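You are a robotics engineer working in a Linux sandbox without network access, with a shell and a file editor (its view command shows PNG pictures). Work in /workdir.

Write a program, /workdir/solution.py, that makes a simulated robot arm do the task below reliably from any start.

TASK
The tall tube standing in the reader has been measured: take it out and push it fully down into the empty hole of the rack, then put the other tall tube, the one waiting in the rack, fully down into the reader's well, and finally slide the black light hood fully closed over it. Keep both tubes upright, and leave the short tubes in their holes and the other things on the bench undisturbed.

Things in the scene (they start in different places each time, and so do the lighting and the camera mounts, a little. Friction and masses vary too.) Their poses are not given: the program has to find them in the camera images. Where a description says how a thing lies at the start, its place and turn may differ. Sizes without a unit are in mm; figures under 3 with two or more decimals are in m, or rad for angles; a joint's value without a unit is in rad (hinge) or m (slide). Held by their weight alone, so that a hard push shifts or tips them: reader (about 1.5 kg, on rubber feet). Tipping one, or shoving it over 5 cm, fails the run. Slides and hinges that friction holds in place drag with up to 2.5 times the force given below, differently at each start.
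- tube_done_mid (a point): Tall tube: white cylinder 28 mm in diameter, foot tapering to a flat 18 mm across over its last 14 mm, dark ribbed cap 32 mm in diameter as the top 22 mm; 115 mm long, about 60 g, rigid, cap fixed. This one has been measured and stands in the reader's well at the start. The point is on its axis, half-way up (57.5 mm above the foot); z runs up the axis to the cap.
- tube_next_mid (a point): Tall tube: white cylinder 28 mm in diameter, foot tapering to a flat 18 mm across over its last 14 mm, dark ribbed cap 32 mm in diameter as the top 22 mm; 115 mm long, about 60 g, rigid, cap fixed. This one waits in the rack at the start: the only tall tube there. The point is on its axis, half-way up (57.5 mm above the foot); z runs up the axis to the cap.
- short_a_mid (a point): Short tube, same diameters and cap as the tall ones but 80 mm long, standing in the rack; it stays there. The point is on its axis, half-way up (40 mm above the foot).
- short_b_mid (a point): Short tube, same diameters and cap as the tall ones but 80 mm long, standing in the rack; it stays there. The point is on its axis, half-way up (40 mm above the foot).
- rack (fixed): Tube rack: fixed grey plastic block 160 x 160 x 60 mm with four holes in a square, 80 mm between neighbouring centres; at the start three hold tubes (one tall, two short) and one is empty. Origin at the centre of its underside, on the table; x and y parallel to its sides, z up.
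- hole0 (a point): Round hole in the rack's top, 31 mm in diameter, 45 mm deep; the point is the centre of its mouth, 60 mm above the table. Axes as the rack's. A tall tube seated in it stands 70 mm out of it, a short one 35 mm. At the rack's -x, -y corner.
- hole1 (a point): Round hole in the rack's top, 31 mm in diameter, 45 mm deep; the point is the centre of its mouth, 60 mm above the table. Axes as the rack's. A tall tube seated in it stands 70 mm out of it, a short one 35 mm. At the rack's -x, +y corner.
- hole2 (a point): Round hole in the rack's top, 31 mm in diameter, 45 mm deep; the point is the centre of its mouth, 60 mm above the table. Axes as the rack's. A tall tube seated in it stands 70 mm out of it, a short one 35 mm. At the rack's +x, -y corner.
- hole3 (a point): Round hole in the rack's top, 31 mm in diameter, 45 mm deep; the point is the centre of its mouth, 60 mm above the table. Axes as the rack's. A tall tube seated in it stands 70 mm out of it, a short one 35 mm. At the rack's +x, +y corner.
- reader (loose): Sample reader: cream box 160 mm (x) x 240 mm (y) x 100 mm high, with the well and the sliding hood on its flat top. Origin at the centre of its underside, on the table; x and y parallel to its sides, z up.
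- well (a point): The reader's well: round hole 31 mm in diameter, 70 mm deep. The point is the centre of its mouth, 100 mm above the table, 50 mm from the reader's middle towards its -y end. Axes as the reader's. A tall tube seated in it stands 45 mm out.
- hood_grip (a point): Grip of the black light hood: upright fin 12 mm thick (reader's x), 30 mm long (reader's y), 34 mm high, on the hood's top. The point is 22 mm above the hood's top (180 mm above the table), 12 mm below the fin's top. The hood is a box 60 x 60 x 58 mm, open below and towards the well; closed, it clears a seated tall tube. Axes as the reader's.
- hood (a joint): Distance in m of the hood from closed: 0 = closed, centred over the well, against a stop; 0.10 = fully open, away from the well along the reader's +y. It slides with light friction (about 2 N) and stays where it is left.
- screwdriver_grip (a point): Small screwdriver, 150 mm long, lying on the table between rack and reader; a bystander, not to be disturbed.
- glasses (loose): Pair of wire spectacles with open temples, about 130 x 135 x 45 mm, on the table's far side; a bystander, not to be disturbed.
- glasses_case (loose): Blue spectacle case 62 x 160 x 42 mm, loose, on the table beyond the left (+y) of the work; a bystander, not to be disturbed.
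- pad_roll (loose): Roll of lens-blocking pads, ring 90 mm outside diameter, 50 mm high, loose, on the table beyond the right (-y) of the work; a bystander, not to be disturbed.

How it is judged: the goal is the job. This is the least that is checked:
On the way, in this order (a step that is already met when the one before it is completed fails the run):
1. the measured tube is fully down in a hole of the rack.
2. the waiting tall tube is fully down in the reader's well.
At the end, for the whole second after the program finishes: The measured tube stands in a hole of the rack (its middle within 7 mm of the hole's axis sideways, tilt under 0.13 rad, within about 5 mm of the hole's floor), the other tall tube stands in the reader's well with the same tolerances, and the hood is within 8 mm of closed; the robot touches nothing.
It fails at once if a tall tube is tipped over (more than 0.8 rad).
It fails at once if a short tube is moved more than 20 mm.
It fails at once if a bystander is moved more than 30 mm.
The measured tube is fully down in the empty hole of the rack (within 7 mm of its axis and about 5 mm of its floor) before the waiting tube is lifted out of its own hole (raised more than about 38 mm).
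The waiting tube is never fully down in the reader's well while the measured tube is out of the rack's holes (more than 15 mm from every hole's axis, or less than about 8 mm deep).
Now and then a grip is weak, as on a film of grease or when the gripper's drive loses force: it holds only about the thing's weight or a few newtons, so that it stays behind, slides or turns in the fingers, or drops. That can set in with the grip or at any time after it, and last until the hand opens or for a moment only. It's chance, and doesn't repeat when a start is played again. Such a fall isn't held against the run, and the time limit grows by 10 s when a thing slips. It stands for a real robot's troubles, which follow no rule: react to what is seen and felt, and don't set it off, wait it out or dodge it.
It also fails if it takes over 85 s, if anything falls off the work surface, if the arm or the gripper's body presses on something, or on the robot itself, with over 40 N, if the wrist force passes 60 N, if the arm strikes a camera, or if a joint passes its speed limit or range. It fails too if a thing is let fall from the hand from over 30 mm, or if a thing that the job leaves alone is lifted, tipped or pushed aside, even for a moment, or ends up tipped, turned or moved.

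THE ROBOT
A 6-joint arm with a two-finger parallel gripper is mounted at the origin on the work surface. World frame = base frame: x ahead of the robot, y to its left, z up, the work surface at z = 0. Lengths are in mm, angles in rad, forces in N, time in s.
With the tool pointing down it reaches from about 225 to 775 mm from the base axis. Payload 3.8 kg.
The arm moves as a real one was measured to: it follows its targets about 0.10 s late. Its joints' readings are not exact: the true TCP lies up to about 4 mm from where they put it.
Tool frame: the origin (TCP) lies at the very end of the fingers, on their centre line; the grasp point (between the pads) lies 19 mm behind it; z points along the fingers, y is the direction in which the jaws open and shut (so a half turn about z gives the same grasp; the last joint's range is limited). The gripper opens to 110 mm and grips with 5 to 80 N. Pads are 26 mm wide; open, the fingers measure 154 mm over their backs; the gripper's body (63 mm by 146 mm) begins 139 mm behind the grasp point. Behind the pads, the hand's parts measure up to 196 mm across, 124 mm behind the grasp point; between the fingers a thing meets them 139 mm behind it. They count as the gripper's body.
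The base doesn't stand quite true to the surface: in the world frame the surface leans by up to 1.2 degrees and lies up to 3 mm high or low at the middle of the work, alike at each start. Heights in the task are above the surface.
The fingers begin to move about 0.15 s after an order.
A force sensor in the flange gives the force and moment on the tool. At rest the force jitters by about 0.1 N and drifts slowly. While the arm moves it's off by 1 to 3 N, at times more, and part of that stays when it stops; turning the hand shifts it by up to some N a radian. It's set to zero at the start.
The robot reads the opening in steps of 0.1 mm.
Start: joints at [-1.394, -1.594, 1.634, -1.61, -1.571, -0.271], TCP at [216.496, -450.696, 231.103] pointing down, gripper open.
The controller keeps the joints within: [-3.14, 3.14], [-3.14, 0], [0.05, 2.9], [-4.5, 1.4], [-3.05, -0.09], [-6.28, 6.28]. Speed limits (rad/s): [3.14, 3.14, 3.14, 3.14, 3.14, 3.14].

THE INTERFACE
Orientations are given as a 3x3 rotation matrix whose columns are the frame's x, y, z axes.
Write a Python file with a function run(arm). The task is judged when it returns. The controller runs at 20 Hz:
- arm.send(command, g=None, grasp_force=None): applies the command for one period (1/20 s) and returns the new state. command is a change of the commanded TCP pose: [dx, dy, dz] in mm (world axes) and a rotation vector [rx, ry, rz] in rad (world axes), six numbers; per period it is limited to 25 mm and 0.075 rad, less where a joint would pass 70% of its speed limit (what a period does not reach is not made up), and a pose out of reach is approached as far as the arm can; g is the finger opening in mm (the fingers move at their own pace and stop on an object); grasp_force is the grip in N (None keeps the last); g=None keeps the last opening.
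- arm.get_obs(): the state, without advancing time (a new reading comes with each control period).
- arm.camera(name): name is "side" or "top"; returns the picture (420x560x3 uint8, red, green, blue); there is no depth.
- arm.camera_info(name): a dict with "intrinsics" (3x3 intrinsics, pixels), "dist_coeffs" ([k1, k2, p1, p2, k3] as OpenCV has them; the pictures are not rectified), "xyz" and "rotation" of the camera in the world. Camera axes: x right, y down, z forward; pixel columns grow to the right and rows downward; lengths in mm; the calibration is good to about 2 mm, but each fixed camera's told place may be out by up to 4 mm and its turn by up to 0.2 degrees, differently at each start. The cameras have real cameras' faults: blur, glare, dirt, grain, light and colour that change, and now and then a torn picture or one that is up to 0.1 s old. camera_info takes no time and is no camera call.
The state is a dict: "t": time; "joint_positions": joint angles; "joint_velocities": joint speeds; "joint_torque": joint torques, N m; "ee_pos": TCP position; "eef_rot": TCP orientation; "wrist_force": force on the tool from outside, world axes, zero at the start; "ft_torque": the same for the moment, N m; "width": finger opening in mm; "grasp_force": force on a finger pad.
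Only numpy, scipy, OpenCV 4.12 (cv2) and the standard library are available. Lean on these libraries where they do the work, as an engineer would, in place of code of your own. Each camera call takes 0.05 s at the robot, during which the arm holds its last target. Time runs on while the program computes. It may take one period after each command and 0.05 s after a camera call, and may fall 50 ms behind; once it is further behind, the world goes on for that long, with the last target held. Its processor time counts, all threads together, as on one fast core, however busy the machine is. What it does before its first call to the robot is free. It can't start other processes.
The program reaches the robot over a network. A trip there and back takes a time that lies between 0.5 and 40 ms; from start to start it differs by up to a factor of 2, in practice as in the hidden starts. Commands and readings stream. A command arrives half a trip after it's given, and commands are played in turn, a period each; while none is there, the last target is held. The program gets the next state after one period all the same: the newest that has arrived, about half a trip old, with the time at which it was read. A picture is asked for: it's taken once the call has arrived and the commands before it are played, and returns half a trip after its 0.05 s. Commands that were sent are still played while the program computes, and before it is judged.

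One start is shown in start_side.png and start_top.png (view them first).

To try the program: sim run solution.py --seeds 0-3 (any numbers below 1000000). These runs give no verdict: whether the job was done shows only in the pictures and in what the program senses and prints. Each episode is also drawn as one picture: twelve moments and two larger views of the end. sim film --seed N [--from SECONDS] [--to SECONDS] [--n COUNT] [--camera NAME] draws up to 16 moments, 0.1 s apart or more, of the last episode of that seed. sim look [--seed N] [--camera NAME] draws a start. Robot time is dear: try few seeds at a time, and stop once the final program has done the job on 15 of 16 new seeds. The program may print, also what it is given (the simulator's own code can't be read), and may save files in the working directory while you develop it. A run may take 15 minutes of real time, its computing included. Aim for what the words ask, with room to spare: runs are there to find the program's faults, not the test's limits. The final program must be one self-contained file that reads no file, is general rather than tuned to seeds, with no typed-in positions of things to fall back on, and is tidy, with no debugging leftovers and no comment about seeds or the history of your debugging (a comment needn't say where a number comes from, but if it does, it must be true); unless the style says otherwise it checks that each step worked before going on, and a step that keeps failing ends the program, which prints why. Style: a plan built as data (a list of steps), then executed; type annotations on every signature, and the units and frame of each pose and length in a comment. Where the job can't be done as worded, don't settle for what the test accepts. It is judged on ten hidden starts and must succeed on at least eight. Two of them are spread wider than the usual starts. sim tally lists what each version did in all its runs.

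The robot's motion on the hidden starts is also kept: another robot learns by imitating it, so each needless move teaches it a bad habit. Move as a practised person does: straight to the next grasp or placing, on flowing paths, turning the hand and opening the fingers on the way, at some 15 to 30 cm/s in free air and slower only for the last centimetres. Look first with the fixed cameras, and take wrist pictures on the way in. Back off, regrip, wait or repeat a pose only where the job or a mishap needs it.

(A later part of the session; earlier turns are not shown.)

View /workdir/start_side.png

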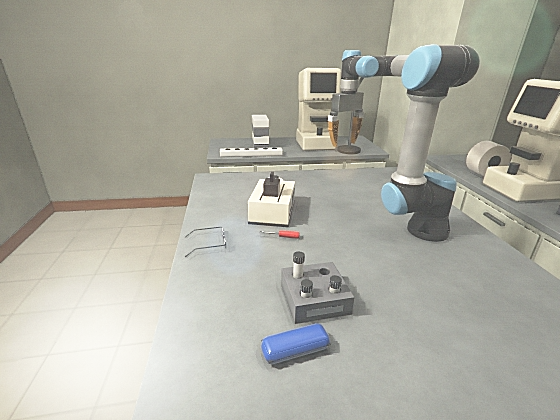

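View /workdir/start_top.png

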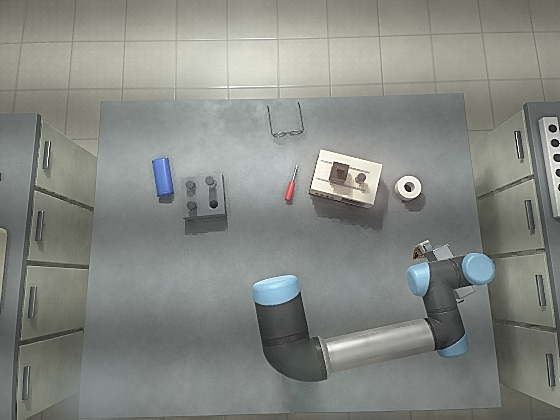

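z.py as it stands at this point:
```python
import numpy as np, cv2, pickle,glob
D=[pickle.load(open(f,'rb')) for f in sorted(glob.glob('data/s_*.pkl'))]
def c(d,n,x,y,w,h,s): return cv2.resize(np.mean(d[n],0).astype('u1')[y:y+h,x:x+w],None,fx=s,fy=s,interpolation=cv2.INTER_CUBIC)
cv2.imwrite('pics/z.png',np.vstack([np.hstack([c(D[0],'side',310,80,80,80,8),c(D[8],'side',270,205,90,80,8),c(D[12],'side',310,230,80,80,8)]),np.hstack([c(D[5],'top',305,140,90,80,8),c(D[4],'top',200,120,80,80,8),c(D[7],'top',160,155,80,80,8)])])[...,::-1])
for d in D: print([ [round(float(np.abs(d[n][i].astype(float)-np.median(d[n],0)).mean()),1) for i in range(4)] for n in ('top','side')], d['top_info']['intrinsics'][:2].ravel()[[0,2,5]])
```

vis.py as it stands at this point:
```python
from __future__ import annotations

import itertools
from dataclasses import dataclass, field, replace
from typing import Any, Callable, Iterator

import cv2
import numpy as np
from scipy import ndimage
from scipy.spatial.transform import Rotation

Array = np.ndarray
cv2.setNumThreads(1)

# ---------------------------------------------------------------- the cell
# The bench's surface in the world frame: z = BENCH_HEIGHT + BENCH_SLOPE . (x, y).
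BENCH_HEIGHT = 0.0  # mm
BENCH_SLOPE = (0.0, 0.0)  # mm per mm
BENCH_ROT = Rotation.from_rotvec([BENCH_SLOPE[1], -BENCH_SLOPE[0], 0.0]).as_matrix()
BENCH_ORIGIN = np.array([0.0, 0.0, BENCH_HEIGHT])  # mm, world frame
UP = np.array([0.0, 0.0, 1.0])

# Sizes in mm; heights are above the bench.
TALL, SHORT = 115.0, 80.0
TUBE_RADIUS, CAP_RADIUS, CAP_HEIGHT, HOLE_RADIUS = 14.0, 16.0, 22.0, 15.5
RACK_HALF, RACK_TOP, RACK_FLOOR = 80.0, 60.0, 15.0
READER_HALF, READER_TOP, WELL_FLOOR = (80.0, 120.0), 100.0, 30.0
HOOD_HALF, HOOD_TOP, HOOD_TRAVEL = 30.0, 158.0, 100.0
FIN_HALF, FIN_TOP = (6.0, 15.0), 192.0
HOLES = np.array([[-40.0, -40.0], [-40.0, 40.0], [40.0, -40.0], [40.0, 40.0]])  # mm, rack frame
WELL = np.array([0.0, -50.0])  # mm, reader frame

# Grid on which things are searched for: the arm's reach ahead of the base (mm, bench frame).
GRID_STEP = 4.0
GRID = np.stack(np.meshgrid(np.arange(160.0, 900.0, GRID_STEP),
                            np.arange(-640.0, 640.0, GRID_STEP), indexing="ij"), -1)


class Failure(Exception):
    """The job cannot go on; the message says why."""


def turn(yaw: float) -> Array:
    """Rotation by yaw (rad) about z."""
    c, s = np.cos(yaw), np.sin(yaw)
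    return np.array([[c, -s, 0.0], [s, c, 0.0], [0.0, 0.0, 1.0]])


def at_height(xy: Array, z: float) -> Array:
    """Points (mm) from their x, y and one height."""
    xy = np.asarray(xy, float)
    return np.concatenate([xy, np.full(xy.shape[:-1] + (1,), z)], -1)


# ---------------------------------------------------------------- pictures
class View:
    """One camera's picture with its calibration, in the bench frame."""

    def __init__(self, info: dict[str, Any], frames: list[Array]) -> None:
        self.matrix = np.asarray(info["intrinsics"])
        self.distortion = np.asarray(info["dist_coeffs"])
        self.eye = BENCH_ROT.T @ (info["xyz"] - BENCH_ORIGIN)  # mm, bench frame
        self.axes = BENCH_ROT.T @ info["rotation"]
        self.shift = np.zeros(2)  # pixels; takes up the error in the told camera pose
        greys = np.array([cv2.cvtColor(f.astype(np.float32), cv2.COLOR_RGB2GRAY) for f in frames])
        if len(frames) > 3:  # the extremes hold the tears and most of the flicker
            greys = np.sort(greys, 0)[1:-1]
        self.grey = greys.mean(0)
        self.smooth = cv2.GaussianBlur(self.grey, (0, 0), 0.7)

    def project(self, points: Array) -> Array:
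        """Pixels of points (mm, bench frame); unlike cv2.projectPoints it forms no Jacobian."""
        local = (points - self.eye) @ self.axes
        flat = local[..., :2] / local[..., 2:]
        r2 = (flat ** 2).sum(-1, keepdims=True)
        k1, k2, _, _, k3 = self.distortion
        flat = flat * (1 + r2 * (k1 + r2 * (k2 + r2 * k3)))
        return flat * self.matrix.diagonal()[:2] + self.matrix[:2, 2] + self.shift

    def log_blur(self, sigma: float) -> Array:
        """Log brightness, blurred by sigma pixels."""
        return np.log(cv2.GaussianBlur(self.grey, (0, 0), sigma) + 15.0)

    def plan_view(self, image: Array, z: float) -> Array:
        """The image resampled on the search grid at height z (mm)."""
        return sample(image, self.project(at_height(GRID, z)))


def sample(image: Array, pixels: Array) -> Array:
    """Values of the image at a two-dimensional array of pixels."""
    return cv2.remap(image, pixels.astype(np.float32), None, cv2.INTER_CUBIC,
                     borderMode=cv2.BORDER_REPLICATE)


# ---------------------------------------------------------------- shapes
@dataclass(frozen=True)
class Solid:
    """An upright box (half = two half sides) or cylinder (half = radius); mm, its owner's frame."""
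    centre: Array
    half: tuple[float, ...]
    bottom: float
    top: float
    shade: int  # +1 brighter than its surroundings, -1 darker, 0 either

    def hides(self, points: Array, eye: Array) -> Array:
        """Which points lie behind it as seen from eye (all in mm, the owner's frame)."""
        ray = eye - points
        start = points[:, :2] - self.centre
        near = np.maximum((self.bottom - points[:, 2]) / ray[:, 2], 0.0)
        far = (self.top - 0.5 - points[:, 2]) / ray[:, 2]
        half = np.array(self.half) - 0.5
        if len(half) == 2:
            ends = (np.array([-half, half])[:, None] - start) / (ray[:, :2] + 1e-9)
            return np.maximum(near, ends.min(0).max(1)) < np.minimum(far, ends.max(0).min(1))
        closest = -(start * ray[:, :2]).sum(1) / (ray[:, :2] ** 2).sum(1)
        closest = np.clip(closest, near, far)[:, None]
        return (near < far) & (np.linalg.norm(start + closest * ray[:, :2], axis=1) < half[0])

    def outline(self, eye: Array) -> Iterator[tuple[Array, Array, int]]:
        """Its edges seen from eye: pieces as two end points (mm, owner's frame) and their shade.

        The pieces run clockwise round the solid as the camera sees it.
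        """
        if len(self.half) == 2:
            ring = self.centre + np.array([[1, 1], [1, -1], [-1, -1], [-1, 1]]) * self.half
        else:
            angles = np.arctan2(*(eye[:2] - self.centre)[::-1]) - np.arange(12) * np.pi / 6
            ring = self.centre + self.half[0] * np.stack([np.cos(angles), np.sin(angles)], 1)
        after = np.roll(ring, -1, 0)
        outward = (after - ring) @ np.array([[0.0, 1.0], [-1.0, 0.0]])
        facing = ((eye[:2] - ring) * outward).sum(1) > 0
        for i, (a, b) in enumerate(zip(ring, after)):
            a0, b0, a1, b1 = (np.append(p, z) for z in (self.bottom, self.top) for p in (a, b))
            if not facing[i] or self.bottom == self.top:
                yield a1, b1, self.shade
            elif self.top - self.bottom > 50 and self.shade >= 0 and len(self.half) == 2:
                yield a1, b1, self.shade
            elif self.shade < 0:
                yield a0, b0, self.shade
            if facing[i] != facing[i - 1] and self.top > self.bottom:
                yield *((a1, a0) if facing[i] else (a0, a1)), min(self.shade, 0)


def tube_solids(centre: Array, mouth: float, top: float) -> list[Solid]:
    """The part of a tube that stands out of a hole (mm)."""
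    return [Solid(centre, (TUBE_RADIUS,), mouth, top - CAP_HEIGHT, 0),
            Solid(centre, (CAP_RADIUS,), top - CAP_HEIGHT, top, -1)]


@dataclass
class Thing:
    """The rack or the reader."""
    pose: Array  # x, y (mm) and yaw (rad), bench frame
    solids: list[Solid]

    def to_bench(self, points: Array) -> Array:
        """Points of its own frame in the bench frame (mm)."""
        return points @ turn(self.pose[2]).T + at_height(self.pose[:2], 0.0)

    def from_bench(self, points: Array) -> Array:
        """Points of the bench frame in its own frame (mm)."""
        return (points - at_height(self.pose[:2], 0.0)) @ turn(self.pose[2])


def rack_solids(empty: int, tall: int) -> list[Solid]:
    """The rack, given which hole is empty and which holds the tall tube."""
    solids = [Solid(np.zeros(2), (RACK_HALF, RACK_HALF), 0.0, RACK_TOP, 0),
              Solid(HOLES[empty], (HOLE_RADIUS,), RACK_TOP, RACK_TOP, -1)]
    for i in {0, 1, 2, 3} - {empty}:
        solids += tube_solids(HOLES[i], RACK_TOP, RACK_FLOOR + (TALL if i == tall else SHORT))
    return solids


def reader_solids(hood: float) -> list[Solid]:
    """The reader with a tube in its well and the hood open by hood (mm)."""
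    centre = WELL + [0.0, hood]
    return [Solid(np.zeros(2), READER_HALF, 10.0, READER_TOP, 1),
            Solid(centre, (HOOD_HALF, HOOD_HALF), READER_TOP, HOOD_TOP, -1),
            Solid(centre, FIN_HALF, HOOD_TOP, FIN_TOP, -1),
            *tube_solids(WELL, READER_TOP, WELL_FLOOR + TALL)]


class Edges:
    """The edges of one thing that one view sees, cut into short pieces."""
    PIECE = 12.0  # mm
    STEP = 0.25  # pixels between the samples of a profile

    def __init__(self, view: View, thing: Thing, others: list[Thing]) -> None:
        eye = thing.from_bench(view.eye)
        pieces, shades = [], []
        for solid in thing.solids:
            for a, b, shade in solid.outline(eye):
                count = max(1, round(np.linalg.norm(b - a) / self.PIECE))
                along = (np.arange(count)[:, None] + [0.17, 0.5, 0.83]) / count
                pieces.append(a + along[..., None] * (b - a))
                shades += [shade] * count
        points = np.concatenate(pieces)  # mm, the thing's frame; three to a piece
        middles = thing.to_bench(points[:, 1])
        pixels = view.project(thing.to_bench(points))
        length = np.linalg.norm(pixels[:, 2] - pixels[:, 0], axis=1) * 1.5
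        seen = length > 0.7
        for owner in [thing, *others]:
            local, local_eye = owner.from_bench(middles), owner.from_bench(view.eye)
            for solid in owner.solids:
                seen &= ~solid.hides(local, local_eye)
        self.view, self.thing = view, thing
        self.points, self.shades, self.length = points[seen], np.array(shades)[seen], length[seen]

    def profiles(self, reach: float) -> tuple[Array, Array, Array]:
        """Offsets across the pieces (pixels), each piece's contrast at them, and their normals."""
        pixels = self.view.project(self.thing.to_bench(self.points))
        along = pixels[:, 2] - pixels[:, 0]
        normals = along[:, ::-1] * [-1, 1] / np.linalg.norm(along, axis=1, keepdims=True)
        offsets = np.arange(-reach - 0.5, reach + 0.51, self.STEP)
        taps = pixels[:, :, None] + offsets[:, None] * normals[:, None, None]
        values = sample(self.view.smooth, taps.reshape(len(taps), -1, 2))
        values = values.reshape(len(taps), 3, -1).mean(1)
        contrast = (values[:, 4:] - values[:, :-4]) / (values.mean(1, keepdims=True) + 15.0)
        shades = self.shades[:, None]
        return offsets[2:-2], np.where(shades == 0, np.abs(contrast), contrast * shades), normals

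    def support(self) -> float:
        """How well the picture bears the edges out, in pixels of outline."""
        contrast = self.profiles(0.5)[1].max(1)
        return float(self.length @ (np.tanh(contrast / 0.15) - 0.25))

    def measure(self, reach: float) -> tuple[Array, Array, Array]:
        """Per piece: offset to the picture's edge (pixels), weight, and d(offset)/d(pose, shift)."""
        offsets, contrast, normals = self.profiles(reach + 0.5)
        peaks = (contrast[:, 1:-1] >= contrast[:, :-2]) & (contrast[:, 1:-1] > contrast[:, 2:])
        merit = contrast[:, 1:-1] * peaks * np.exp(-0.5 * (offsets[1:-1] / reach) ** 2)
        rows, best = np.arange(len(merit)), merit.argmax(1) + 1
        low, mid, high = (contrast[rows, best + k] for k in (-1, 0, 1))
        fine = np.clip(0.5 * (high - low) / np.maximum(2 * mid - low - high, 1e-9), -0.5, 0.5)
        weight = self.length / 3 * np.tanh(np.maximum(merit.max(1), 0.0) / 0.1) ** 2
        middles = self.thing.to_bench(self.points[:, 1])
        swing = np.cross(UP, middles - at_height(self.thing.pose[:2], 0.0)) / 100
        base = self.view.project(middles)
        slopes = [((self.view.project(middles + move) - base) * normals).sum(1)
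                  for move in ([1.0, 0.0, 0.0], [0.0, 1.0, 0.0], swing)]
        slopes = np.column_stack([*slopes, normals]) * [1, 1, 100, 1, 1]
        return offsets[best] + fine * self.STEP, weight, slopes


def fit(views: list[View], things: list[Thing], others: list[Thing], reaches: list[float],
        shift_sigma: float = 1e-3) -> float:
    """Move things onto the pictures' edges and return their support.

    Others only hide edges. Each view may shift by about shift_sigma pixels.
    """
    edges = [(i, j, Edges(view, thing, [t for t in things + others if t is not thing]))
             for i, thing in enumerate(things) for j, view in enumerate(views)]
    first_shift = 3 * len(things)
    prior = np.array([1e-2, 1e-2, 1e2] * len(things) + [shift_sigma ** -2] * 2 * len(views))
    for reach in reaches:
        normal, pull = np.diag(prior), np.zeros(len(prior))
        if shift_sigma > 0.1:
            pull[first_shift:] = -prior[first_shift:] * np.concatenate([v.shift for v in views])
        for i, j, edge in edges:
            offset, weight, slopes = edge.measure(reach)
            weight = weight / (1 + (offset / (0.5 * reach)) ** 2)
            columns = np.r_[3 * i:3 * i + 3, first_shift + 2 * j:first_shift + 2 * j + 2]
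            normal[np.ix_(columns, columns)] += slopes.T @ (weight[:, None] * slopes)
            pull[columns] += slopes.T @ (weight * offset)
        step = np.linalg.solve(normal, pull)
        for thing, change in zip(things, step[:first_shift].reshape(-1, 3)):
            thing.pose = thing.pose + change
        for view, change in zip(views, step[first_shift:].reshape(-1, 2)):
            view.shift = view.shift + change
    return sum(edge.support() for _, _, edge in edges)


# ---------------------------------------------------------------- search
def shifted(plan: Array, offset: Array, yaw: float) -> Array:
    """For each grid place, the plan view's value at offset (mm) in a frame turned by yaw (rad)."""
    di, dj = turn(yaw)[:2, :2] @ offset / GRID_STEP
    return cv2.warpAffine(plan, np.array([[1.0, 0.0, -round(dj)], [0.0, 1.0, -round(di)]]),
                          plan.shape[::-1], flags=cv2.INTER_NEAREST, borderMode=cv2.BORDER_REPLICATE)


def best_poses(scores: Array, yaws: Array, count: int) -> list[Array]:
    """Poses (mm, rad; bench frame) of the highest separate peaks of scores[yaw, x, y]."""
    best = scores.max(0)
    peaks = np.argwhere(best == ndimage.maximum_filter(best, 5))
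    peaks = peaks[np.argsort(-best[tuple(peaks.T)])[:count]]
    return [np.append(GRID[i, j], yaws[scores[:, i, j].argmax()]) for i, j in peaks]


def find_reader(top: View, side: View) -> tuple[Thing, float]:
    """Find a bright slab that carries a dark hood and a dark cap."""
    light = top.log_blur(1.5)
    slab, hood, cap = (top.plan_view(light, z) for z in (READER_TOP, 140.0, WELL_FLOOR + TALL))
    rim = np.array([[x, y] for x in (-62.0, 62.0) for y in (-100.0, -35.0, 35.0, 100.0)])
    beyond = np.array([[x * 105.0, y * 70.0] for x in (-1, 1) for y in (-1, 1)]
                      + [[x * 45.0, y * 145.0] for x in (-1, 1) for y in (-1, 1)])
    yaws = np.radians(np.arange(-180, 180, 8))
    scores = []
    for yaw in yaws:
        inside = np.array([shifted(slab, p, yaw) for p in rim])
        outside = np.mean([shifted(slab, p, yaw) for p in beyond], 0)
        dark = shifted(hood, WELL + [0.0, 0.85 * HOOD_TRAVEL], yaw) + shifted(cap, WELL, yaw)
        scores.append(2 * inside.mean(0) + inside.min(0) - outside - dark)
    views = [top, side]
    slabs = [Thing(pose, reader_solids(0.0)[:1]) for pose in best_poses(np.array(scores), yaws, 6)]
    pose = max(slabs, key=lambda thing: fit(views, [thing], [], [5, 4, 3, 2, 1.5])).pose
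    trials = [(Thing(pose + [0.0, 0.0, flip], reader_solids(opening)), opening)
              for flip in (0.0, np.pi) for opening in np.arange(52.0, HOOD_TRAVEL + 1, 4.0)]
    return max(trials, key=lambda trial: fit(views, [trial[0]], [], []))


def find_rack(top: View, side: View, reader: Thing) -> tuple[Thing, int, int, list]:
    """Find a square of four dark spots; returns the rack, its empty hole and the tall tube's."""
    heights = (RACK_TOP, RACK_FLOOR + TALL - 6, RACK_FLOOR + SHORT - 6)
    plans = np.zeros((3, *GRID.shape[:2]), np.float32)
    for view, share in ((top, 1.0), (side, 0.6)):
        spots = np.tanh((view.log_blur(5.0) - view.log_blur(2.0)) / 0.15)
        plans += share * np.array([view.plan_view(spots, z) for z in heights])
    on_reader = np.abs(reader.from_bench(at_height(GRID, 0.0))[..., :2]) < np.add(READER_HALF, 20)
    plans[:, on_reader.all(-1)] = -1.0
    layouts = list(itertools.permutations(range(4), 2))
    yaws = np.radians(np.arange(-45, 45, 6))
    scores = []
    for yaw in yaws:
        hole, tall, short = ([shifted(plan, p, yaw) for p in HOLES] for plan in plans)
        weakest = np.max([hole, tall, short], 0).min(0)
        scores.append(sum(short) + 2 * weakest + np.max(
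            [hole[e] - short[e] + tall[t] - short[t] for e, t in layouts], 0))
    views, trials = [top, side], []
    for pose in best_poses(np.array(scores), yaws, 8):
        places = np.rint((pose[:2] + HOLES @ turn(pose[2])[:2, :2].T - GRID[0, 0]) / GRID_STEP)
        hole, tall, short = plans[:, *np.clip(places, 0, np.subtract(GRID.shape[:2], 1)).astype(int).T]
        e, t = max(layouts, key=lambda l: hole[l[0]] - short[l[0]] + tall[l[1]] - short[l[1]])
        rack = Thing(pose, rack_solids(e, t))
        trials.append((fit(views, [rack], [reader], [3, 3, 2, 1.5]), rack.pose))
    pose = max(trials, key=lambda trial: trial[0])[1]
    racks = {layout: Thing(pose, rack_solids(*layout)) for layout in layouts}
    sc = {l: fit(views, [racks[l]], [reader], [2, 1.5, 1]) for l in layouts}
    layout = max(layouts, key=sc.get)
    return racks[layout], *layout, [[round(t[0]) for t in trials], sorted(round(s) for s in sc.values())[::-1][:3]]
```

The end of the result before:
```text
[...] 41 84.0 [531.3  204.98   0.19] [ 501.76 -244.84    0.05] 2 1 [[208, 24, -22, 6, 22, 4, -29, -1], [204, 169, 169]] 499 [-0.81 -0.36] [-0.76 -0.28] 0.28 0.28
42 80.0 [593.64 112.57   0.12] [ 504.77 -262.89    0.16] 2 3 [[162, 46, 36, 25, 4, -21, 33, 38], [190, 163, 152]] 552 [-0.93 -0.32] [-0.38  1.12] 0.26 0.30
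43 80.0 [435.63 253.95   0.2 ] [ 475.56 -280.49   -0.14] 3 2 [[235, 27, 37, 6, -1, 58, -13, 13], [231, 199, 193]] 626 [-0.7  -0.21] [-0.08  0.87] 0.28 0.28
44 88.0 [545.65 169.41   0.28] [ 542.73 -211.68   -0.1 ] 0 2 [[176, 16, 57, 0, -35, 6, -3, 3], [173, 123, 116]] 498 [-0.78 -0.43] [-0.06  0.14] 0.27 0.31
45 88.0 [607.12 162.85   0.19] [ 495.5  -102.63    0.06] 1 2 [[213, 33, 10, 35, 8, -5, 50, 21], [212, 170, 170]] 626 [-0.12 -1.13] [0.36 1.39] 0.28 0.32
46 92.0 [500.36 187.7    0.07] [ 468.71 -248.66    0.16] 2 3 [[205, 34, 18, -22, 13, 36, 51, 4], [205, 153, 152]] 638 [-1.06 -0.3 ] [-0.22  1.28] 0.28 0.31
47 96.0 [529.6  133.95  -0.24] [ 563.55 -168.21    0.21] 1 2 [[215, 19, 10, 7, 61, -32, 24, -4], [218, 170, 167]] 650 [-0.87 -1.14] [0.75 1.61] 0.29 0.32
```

```bash
cd /workdir; cat > z.py <<'E'
import pickle,glob
from vis import *
import vis
D=[pickle.load(open(f,'rb')) for f in sorted(glob.glob('data/s_*.pkl'))]
ob=vis.best_poses; L=[]
def bp(s,y,c):
    r=ob(s,y,c); L.append((s.max(0),r)); return r
vis.best_poses=bp
rows=[]
for k in (39,15,12,13):
    d=D[k];top,side=(View(d[n+'_info'],d[n]) for n in('top','side'))
    r,h=find_reader(top,side); find_rack(top,side,r)
    N=lambda a:cv2.resize(cv2.normalize(a,None,0,255,cv2.NORM_MINMAX).astype('u1')[::-1,::-1],None,fx=2,fy=2)
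    rows.append(np.hstack([N(top.plan_view(top.grey,90)),N(side.plan_view(side.grey,90)),N(L[-1][0])]))
    print(np.round(L[-1][1]))
cv2.imwrite('pics/z.png',np.vstack(rows))
E
python3 z.py >/dev/null
```

View /workdir/pics/z.png

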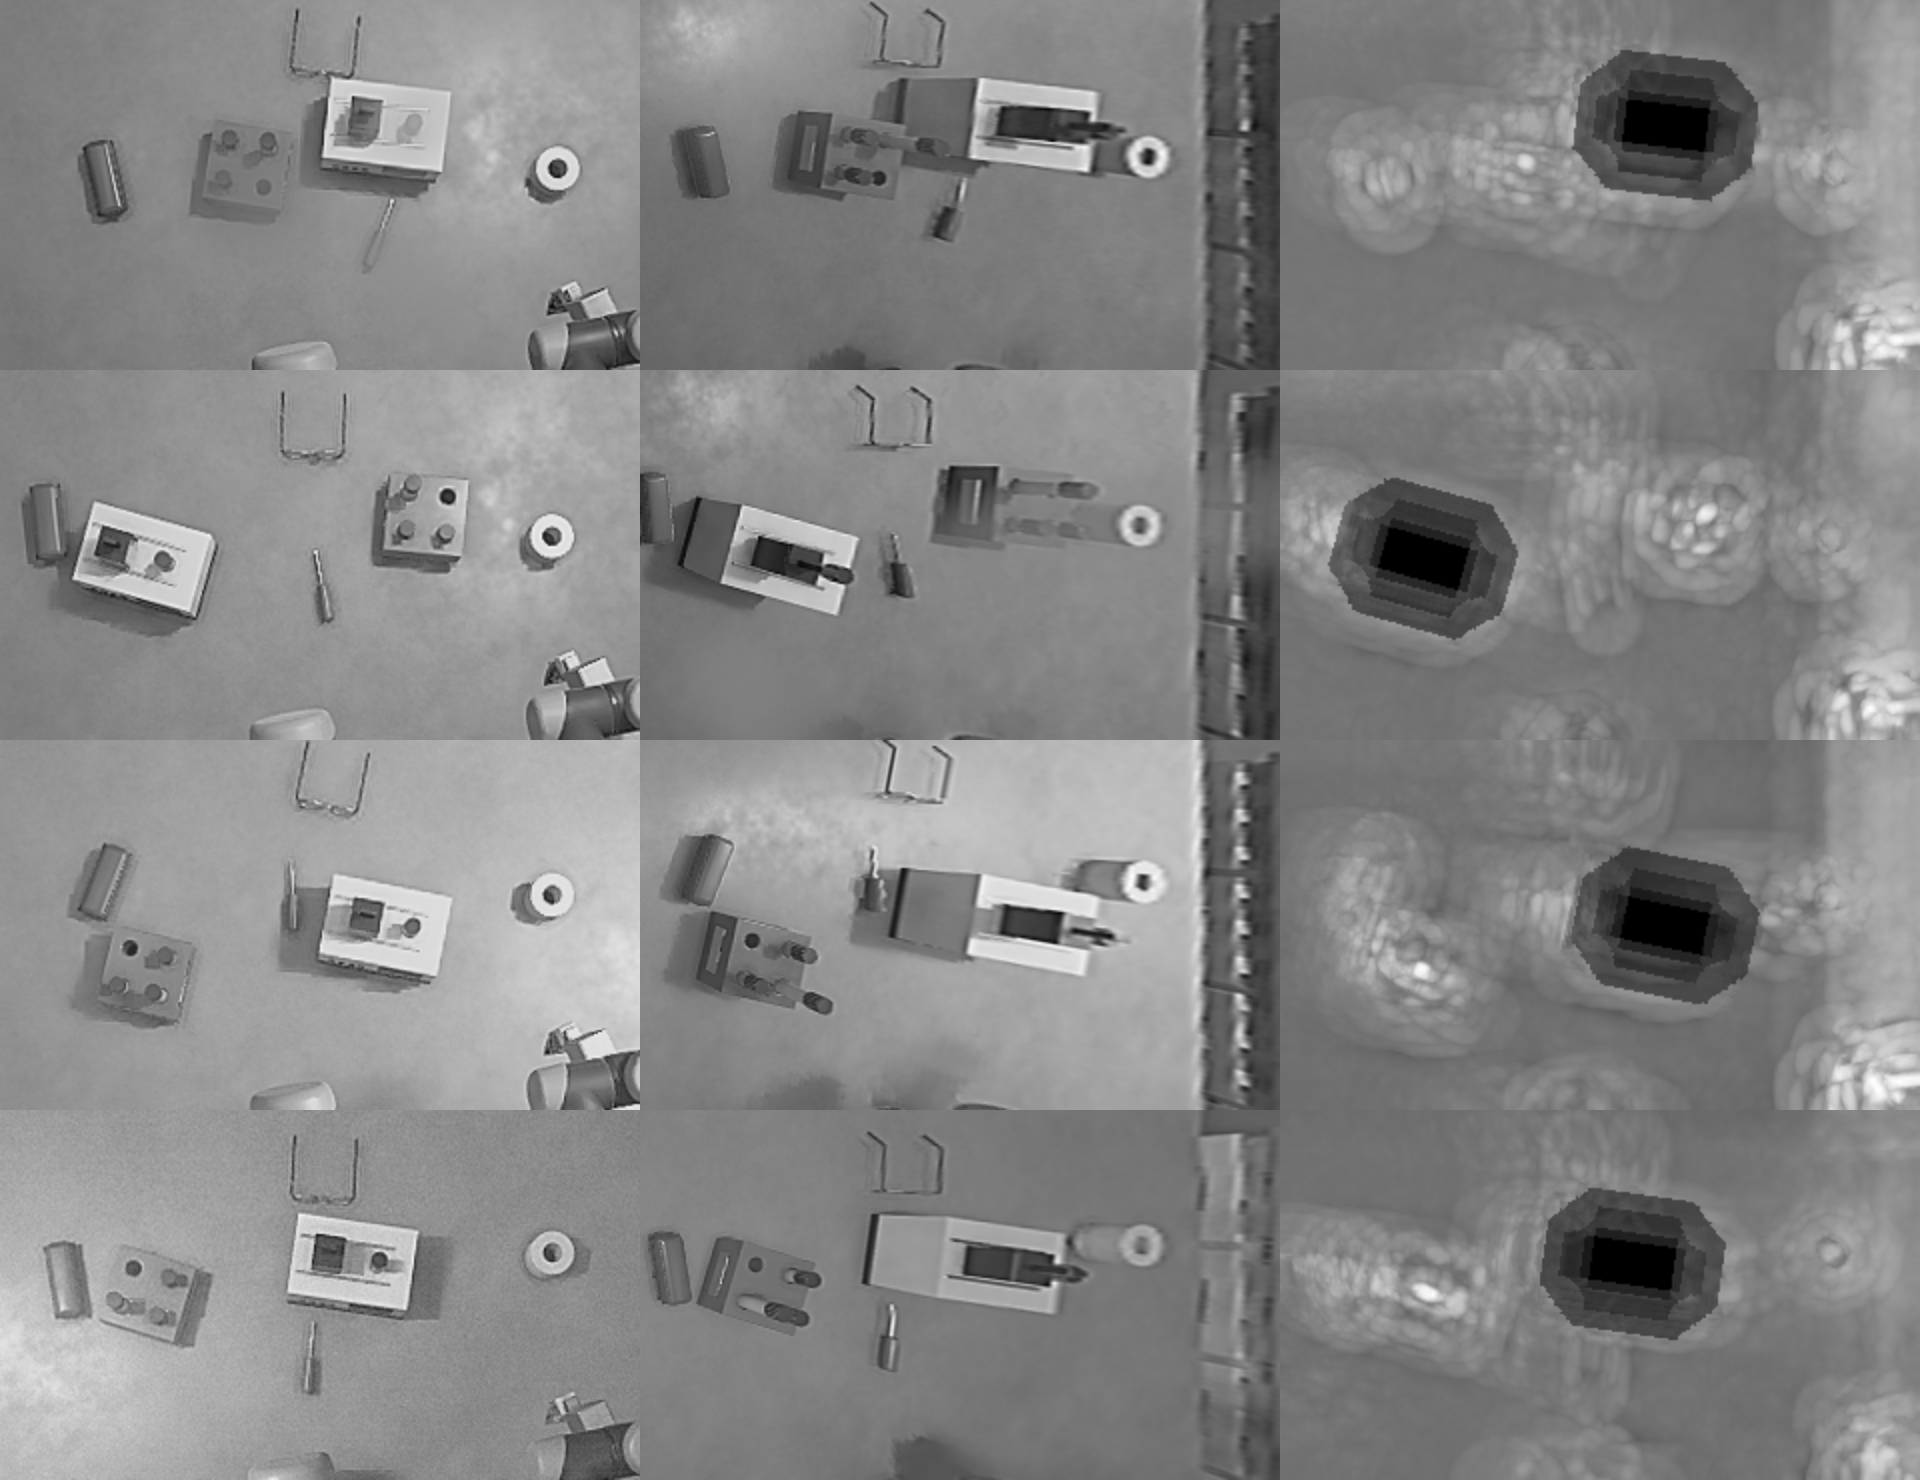

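```bash
cd /workdir; sed -i 's/np.arange(160.0, 900.0/np.arange(260.0, 840.0/; s/np.arange(-640.0, 640.0/np.arange(-540.0, 540.0/' vis.py
cat vis.py > touch.py; cat >> touch.py <<'E'
def run(arm):
    np.set_printoptions(precision=2,suppress=True,linewidth=200)
    top,side=(View(arm.camera_info(n),[arm.camera(n) for i in range(3)]) for n in('top','side'))
    r,h=find_reader(top,side); ra=find_rack(top,side,r)[0]
    o=arm.get_obs(); cmd=o['ee_pos'].copy()
    def go(p,v,g=0):
        nonlocal cmd,o
        p=np.array(p,float); a=cmd.copy(); n=int(np.linalg.norm(p-a)/v*20*1.5)+1
        for i in range(1,n+1):
            s=i/n; s=s*s*(3-2*s); q=a+(p-a)*s; o=arm.send([*(q-cmd),0,0,0],g=g); cmd=q
    w=[]
    for i in range(30): o=arm.send([0]*6,g=0,grasp_force=20); w.append(o['width'])
    print(np.array(w))
    first=True
    for p in [(300,-380),(300,-150),(300,150),(330,450),(690,300),(730,180),(730,-180),(690,-300)]:
        if np.linalg.norm(r.pose[:2]-p)<200 or np.linalg.norm(ra.pose[:2]-p)<170: continue
        go([*cmd[:2],230],300); go([*p,230],300); go([*p,16],300)
        for i in range(6): o=arm.send([0]*6)
        f0=o['wrist_force']; L=[]
        while o['wrist_force'][2]-f0[2]<6 and cmd[2]>-15:
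            o=arm.send([0,0,-.4,0,0,0]); cmd[2]-=.4; L.append([cmd[2],o['ee_pos'][2],o['wrist_force'][2]-f0[2]])
        for i in range(5): o=arm.send([0]*6); L.append([cmd[2],o['ee_pos'][2],o['wrist_force'][2]-f0[2]])
        L=np.array(L)
        if first: print(L[-12:]); first=False
        print(p,'contact',L[np.argmax(L[:,2]>1.5)],'final',L[-1],o['ee_pos'],'f0',f0)
    go([*cmd[:2],100],300)
E
sim run touch.py --seeds 0-2
```

```text
seed 0: ran (48.84 s, 0.38 s of it while the program computed)
  peaks (forces smoothed over 0.04 s; joint_speed as a share of its limit): {'wrist_N': 19.14, 'joint_speed': 0.31}
  printed:
    [110.46 110.46 110.46 105.7   90.58  71.68  51.38  30.66  11.9    4.2    1.4    0.56   0.42   0.42   0.42   0.42   0.42   0.42   0.42   0.42   0.42   0.42   0.42   0.42   0.42   0.42   0.42   0.42
       0.42   0.42]
    [[-4.8  -3.96 -0.07]
     [-5.2  -4.34 -0.11]
     [-5.6  -4.74 -0.04]
     [-6.   -5.15 -0.37]
     [-6.4  -5.54  0.87]
     [-6.8  -5.87  5.04]
     [-7.2  -6.13  9.09]
     [-7.2  -6.36 13.68]
     [-7.2  -6.49 16.02]
     [-7.2  -6.52 17.08]
     [-7.2  -6.51 16.91]
     [-7.2  -6.52 16.67]]
    (300, -380) contact [-6.8  -5.87  5.04] final [-7.2  -6.52 16.67] [ 300.15 -380.33   -6.52] f0 [0.11 0.24 0.44]
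    (300, -150) contact [-4.4  -3.52  2.75] final [-4.8  -4.37 18.15] [ 300.25 -150.24   -4.37] f0 [-0.02 -0.04  0.16]
    (330, 450) contact [2.4  3.32 4.03] final [ 2.    2.79 14.07] [330.26 450.25   2.79] f0 [0.07 0.36 0.46]
    (690, 300) contact [2.   2.99 3.84] final [ 1.6   2.58 10.06] [690.3  300.08   2.58] f0 [-0.34 -0.25  0.16]
    (730, 180) contact [0.8  1.76 4.31] final [ 0.4   1.34 10.4 ] [730.26 180.03   1.34] f0 [-0.07  0.07  0.02]
    (730, -180) contact [-2.8  -1.94  1.78] final [-3.6  -2.59 10.43] [ 730.26 -180.08   -2.59] f0 [-0.24 -0.14  0.49]
    (690, -300) contact [-4.4  -3.41  3.53] final [-5.2  -4.06 12.47] [ 690.28 -300.13   -4.06] f0 [ 0.07 -0.06  0.2 ]
seed 1: ran (40.82 s, 0.37 s of it while the program computed)
  peaks (forces smoothed over 0.04 s; joint_speed as a share of its limit): {'wrist_N': 25.72, 'joint_speed': 0.31}
  printed:
    [110.46 110.46 110.46 107.52  93.52  74.9   54.74  34.16  14.28   4.9    1.68   0.56   0.42   0.42   0.42   0.42   0.42   0.42   0.42   0.42   0.42   0.42   0.42   0.42   0.42   0.42   0.42   0.42
       0.42   0.42]
    [[-4.8  -3.89  0.23]
     [-5.2  -4.27  0.25]
     [-5.6  -4.67  0.13]
     [-6.   -5.05  0.19]
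     [-6.4  -5.47  0.55]
     [-6.8  -5.82  4.55]
     [-7.2  -6.08  8.85]
     [-7.2  -6.3  12.92]
     [-7.2  -6.49 16.48]
     [-7.2  -6.52 17.28]
     [-7.2  -6.54 17.46]
     [-7.2  -6.49 17.6 ]]
    (300, -380) contact [-6.8  -5.82  4.55] final [-7.2  -6.49 17.6 ] [ 300.16 -380.32   -6.49] f0 [0.08 0.35 0.1 ]
    (300, -150) contact [-4.4  -3.45  1.74] final [-4.8  -4.36 18.44] [ 300.25 -150.23   -4.36] f0 [ 0.05  0.44 -0.05]
    (300, 150) contact [-1.2  -0.27  1.67] final [-2.   -1.42 24.09] [300.43 150.05  -1.42] f0 [0.19 0.16 0.58]
    (330, 450) contact [2.4  3.39 3.01] final [ 2.    2.76 13.9 ] [330.25 450.24   2.76] f0 [-0.2   0.11  0.55]
    (690, 300) contact [2.   3.02 3.27] final [1.6  2.59 9.92] [690.27 300.07   2.59] f0 [ 0.18 -0.18  0.49]
    (730, 180) contact [0.8  1.83 3.03] final [-0.    1.19 12.65] [730.31 180.06   1.19] f0 [ 0.23 -0.2   0.4 ]
seed 2: ran (43.43 s, 0.38 s of it while the program computed)
  peaks (forces smoothed over 0.04 s; joint_speed as a share of its limit): {'wrist_N': 18.97, 'joint_speed': 0.31}
  printed:
    [110.46 110.46 110.46 105.7   90.58  71.68  51.38  30.66  11.9    4.2    1.4    0.56   0.42   0.42   0.42   0.42   0.42   0.42   0.42   0.42   0.42   0.42   0.42   0.42   0.42   0.42   0.42   0.42
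       0.42   0.42]
    [[-4.8  -3.96  0.09]
     [-5.2  -4.35  0.16]
     [-5.6  -4.76 -0.3 ]
     [-6.   -5.13  0.08]
     [-6.4  -5.52  0.7 ]
     [-6.8  -5.86  4.74]
     [-7.2  -6.11  8.93]
     [-7.2  -6.34 13.49]
     [-7.2  -6.46 16.47]
     [-7.2  -6.52 16.76]
     [-7.2  -6.5  17.07]
     [-7.2  -6.52 16.71]]
    (300, -380) contact [-6.8  -5.86  4.74] final [-7.2  -6.52 16.71] [ 300.15 -380.29   -6.52] f0 [ 0.31 -0.18  0.59]
    (300, -150) contact [-4.4  -3.52  1.73] final [-4.8  -4.36 17.75] [ 300.24 -150.24   -4.36] f0 [-0.06  0.22  0.43]
    (330, 450) contact [2.4  3.34 3.76] final [ 2.    2.75 14.27] [330.24 450.22   2.75] f0 [ 0.07 -0.33  0.47]
    (690, 300) contact [2.   3.   3.82] final [ 1.6   2.58 10.17] [690.26 300.07   2.58] f0 [-0.1  -0.25  0.15]
    (730, 180) contact [0.8  1.76 3.72] final [0.4  1.32 9.85] [730.22 180.04   1.32] f0 [ 0.43 -0.26  0.24]
    (690, -300) contact [-4.4  -3.42  3.84] final [-4.8  -3.85  9.64] [ 690.23 -300.13   -3.85] f0 [-0.13 -0.18  0.25]
seed 0 drawn, picture: /workdir/pics/film_52_0.png
seed 1 drawn, picture: /workdir/pics/film_52_1.png
seed 2 drawn, picture: /workdir/pics/film_52_2.png
3 run
```

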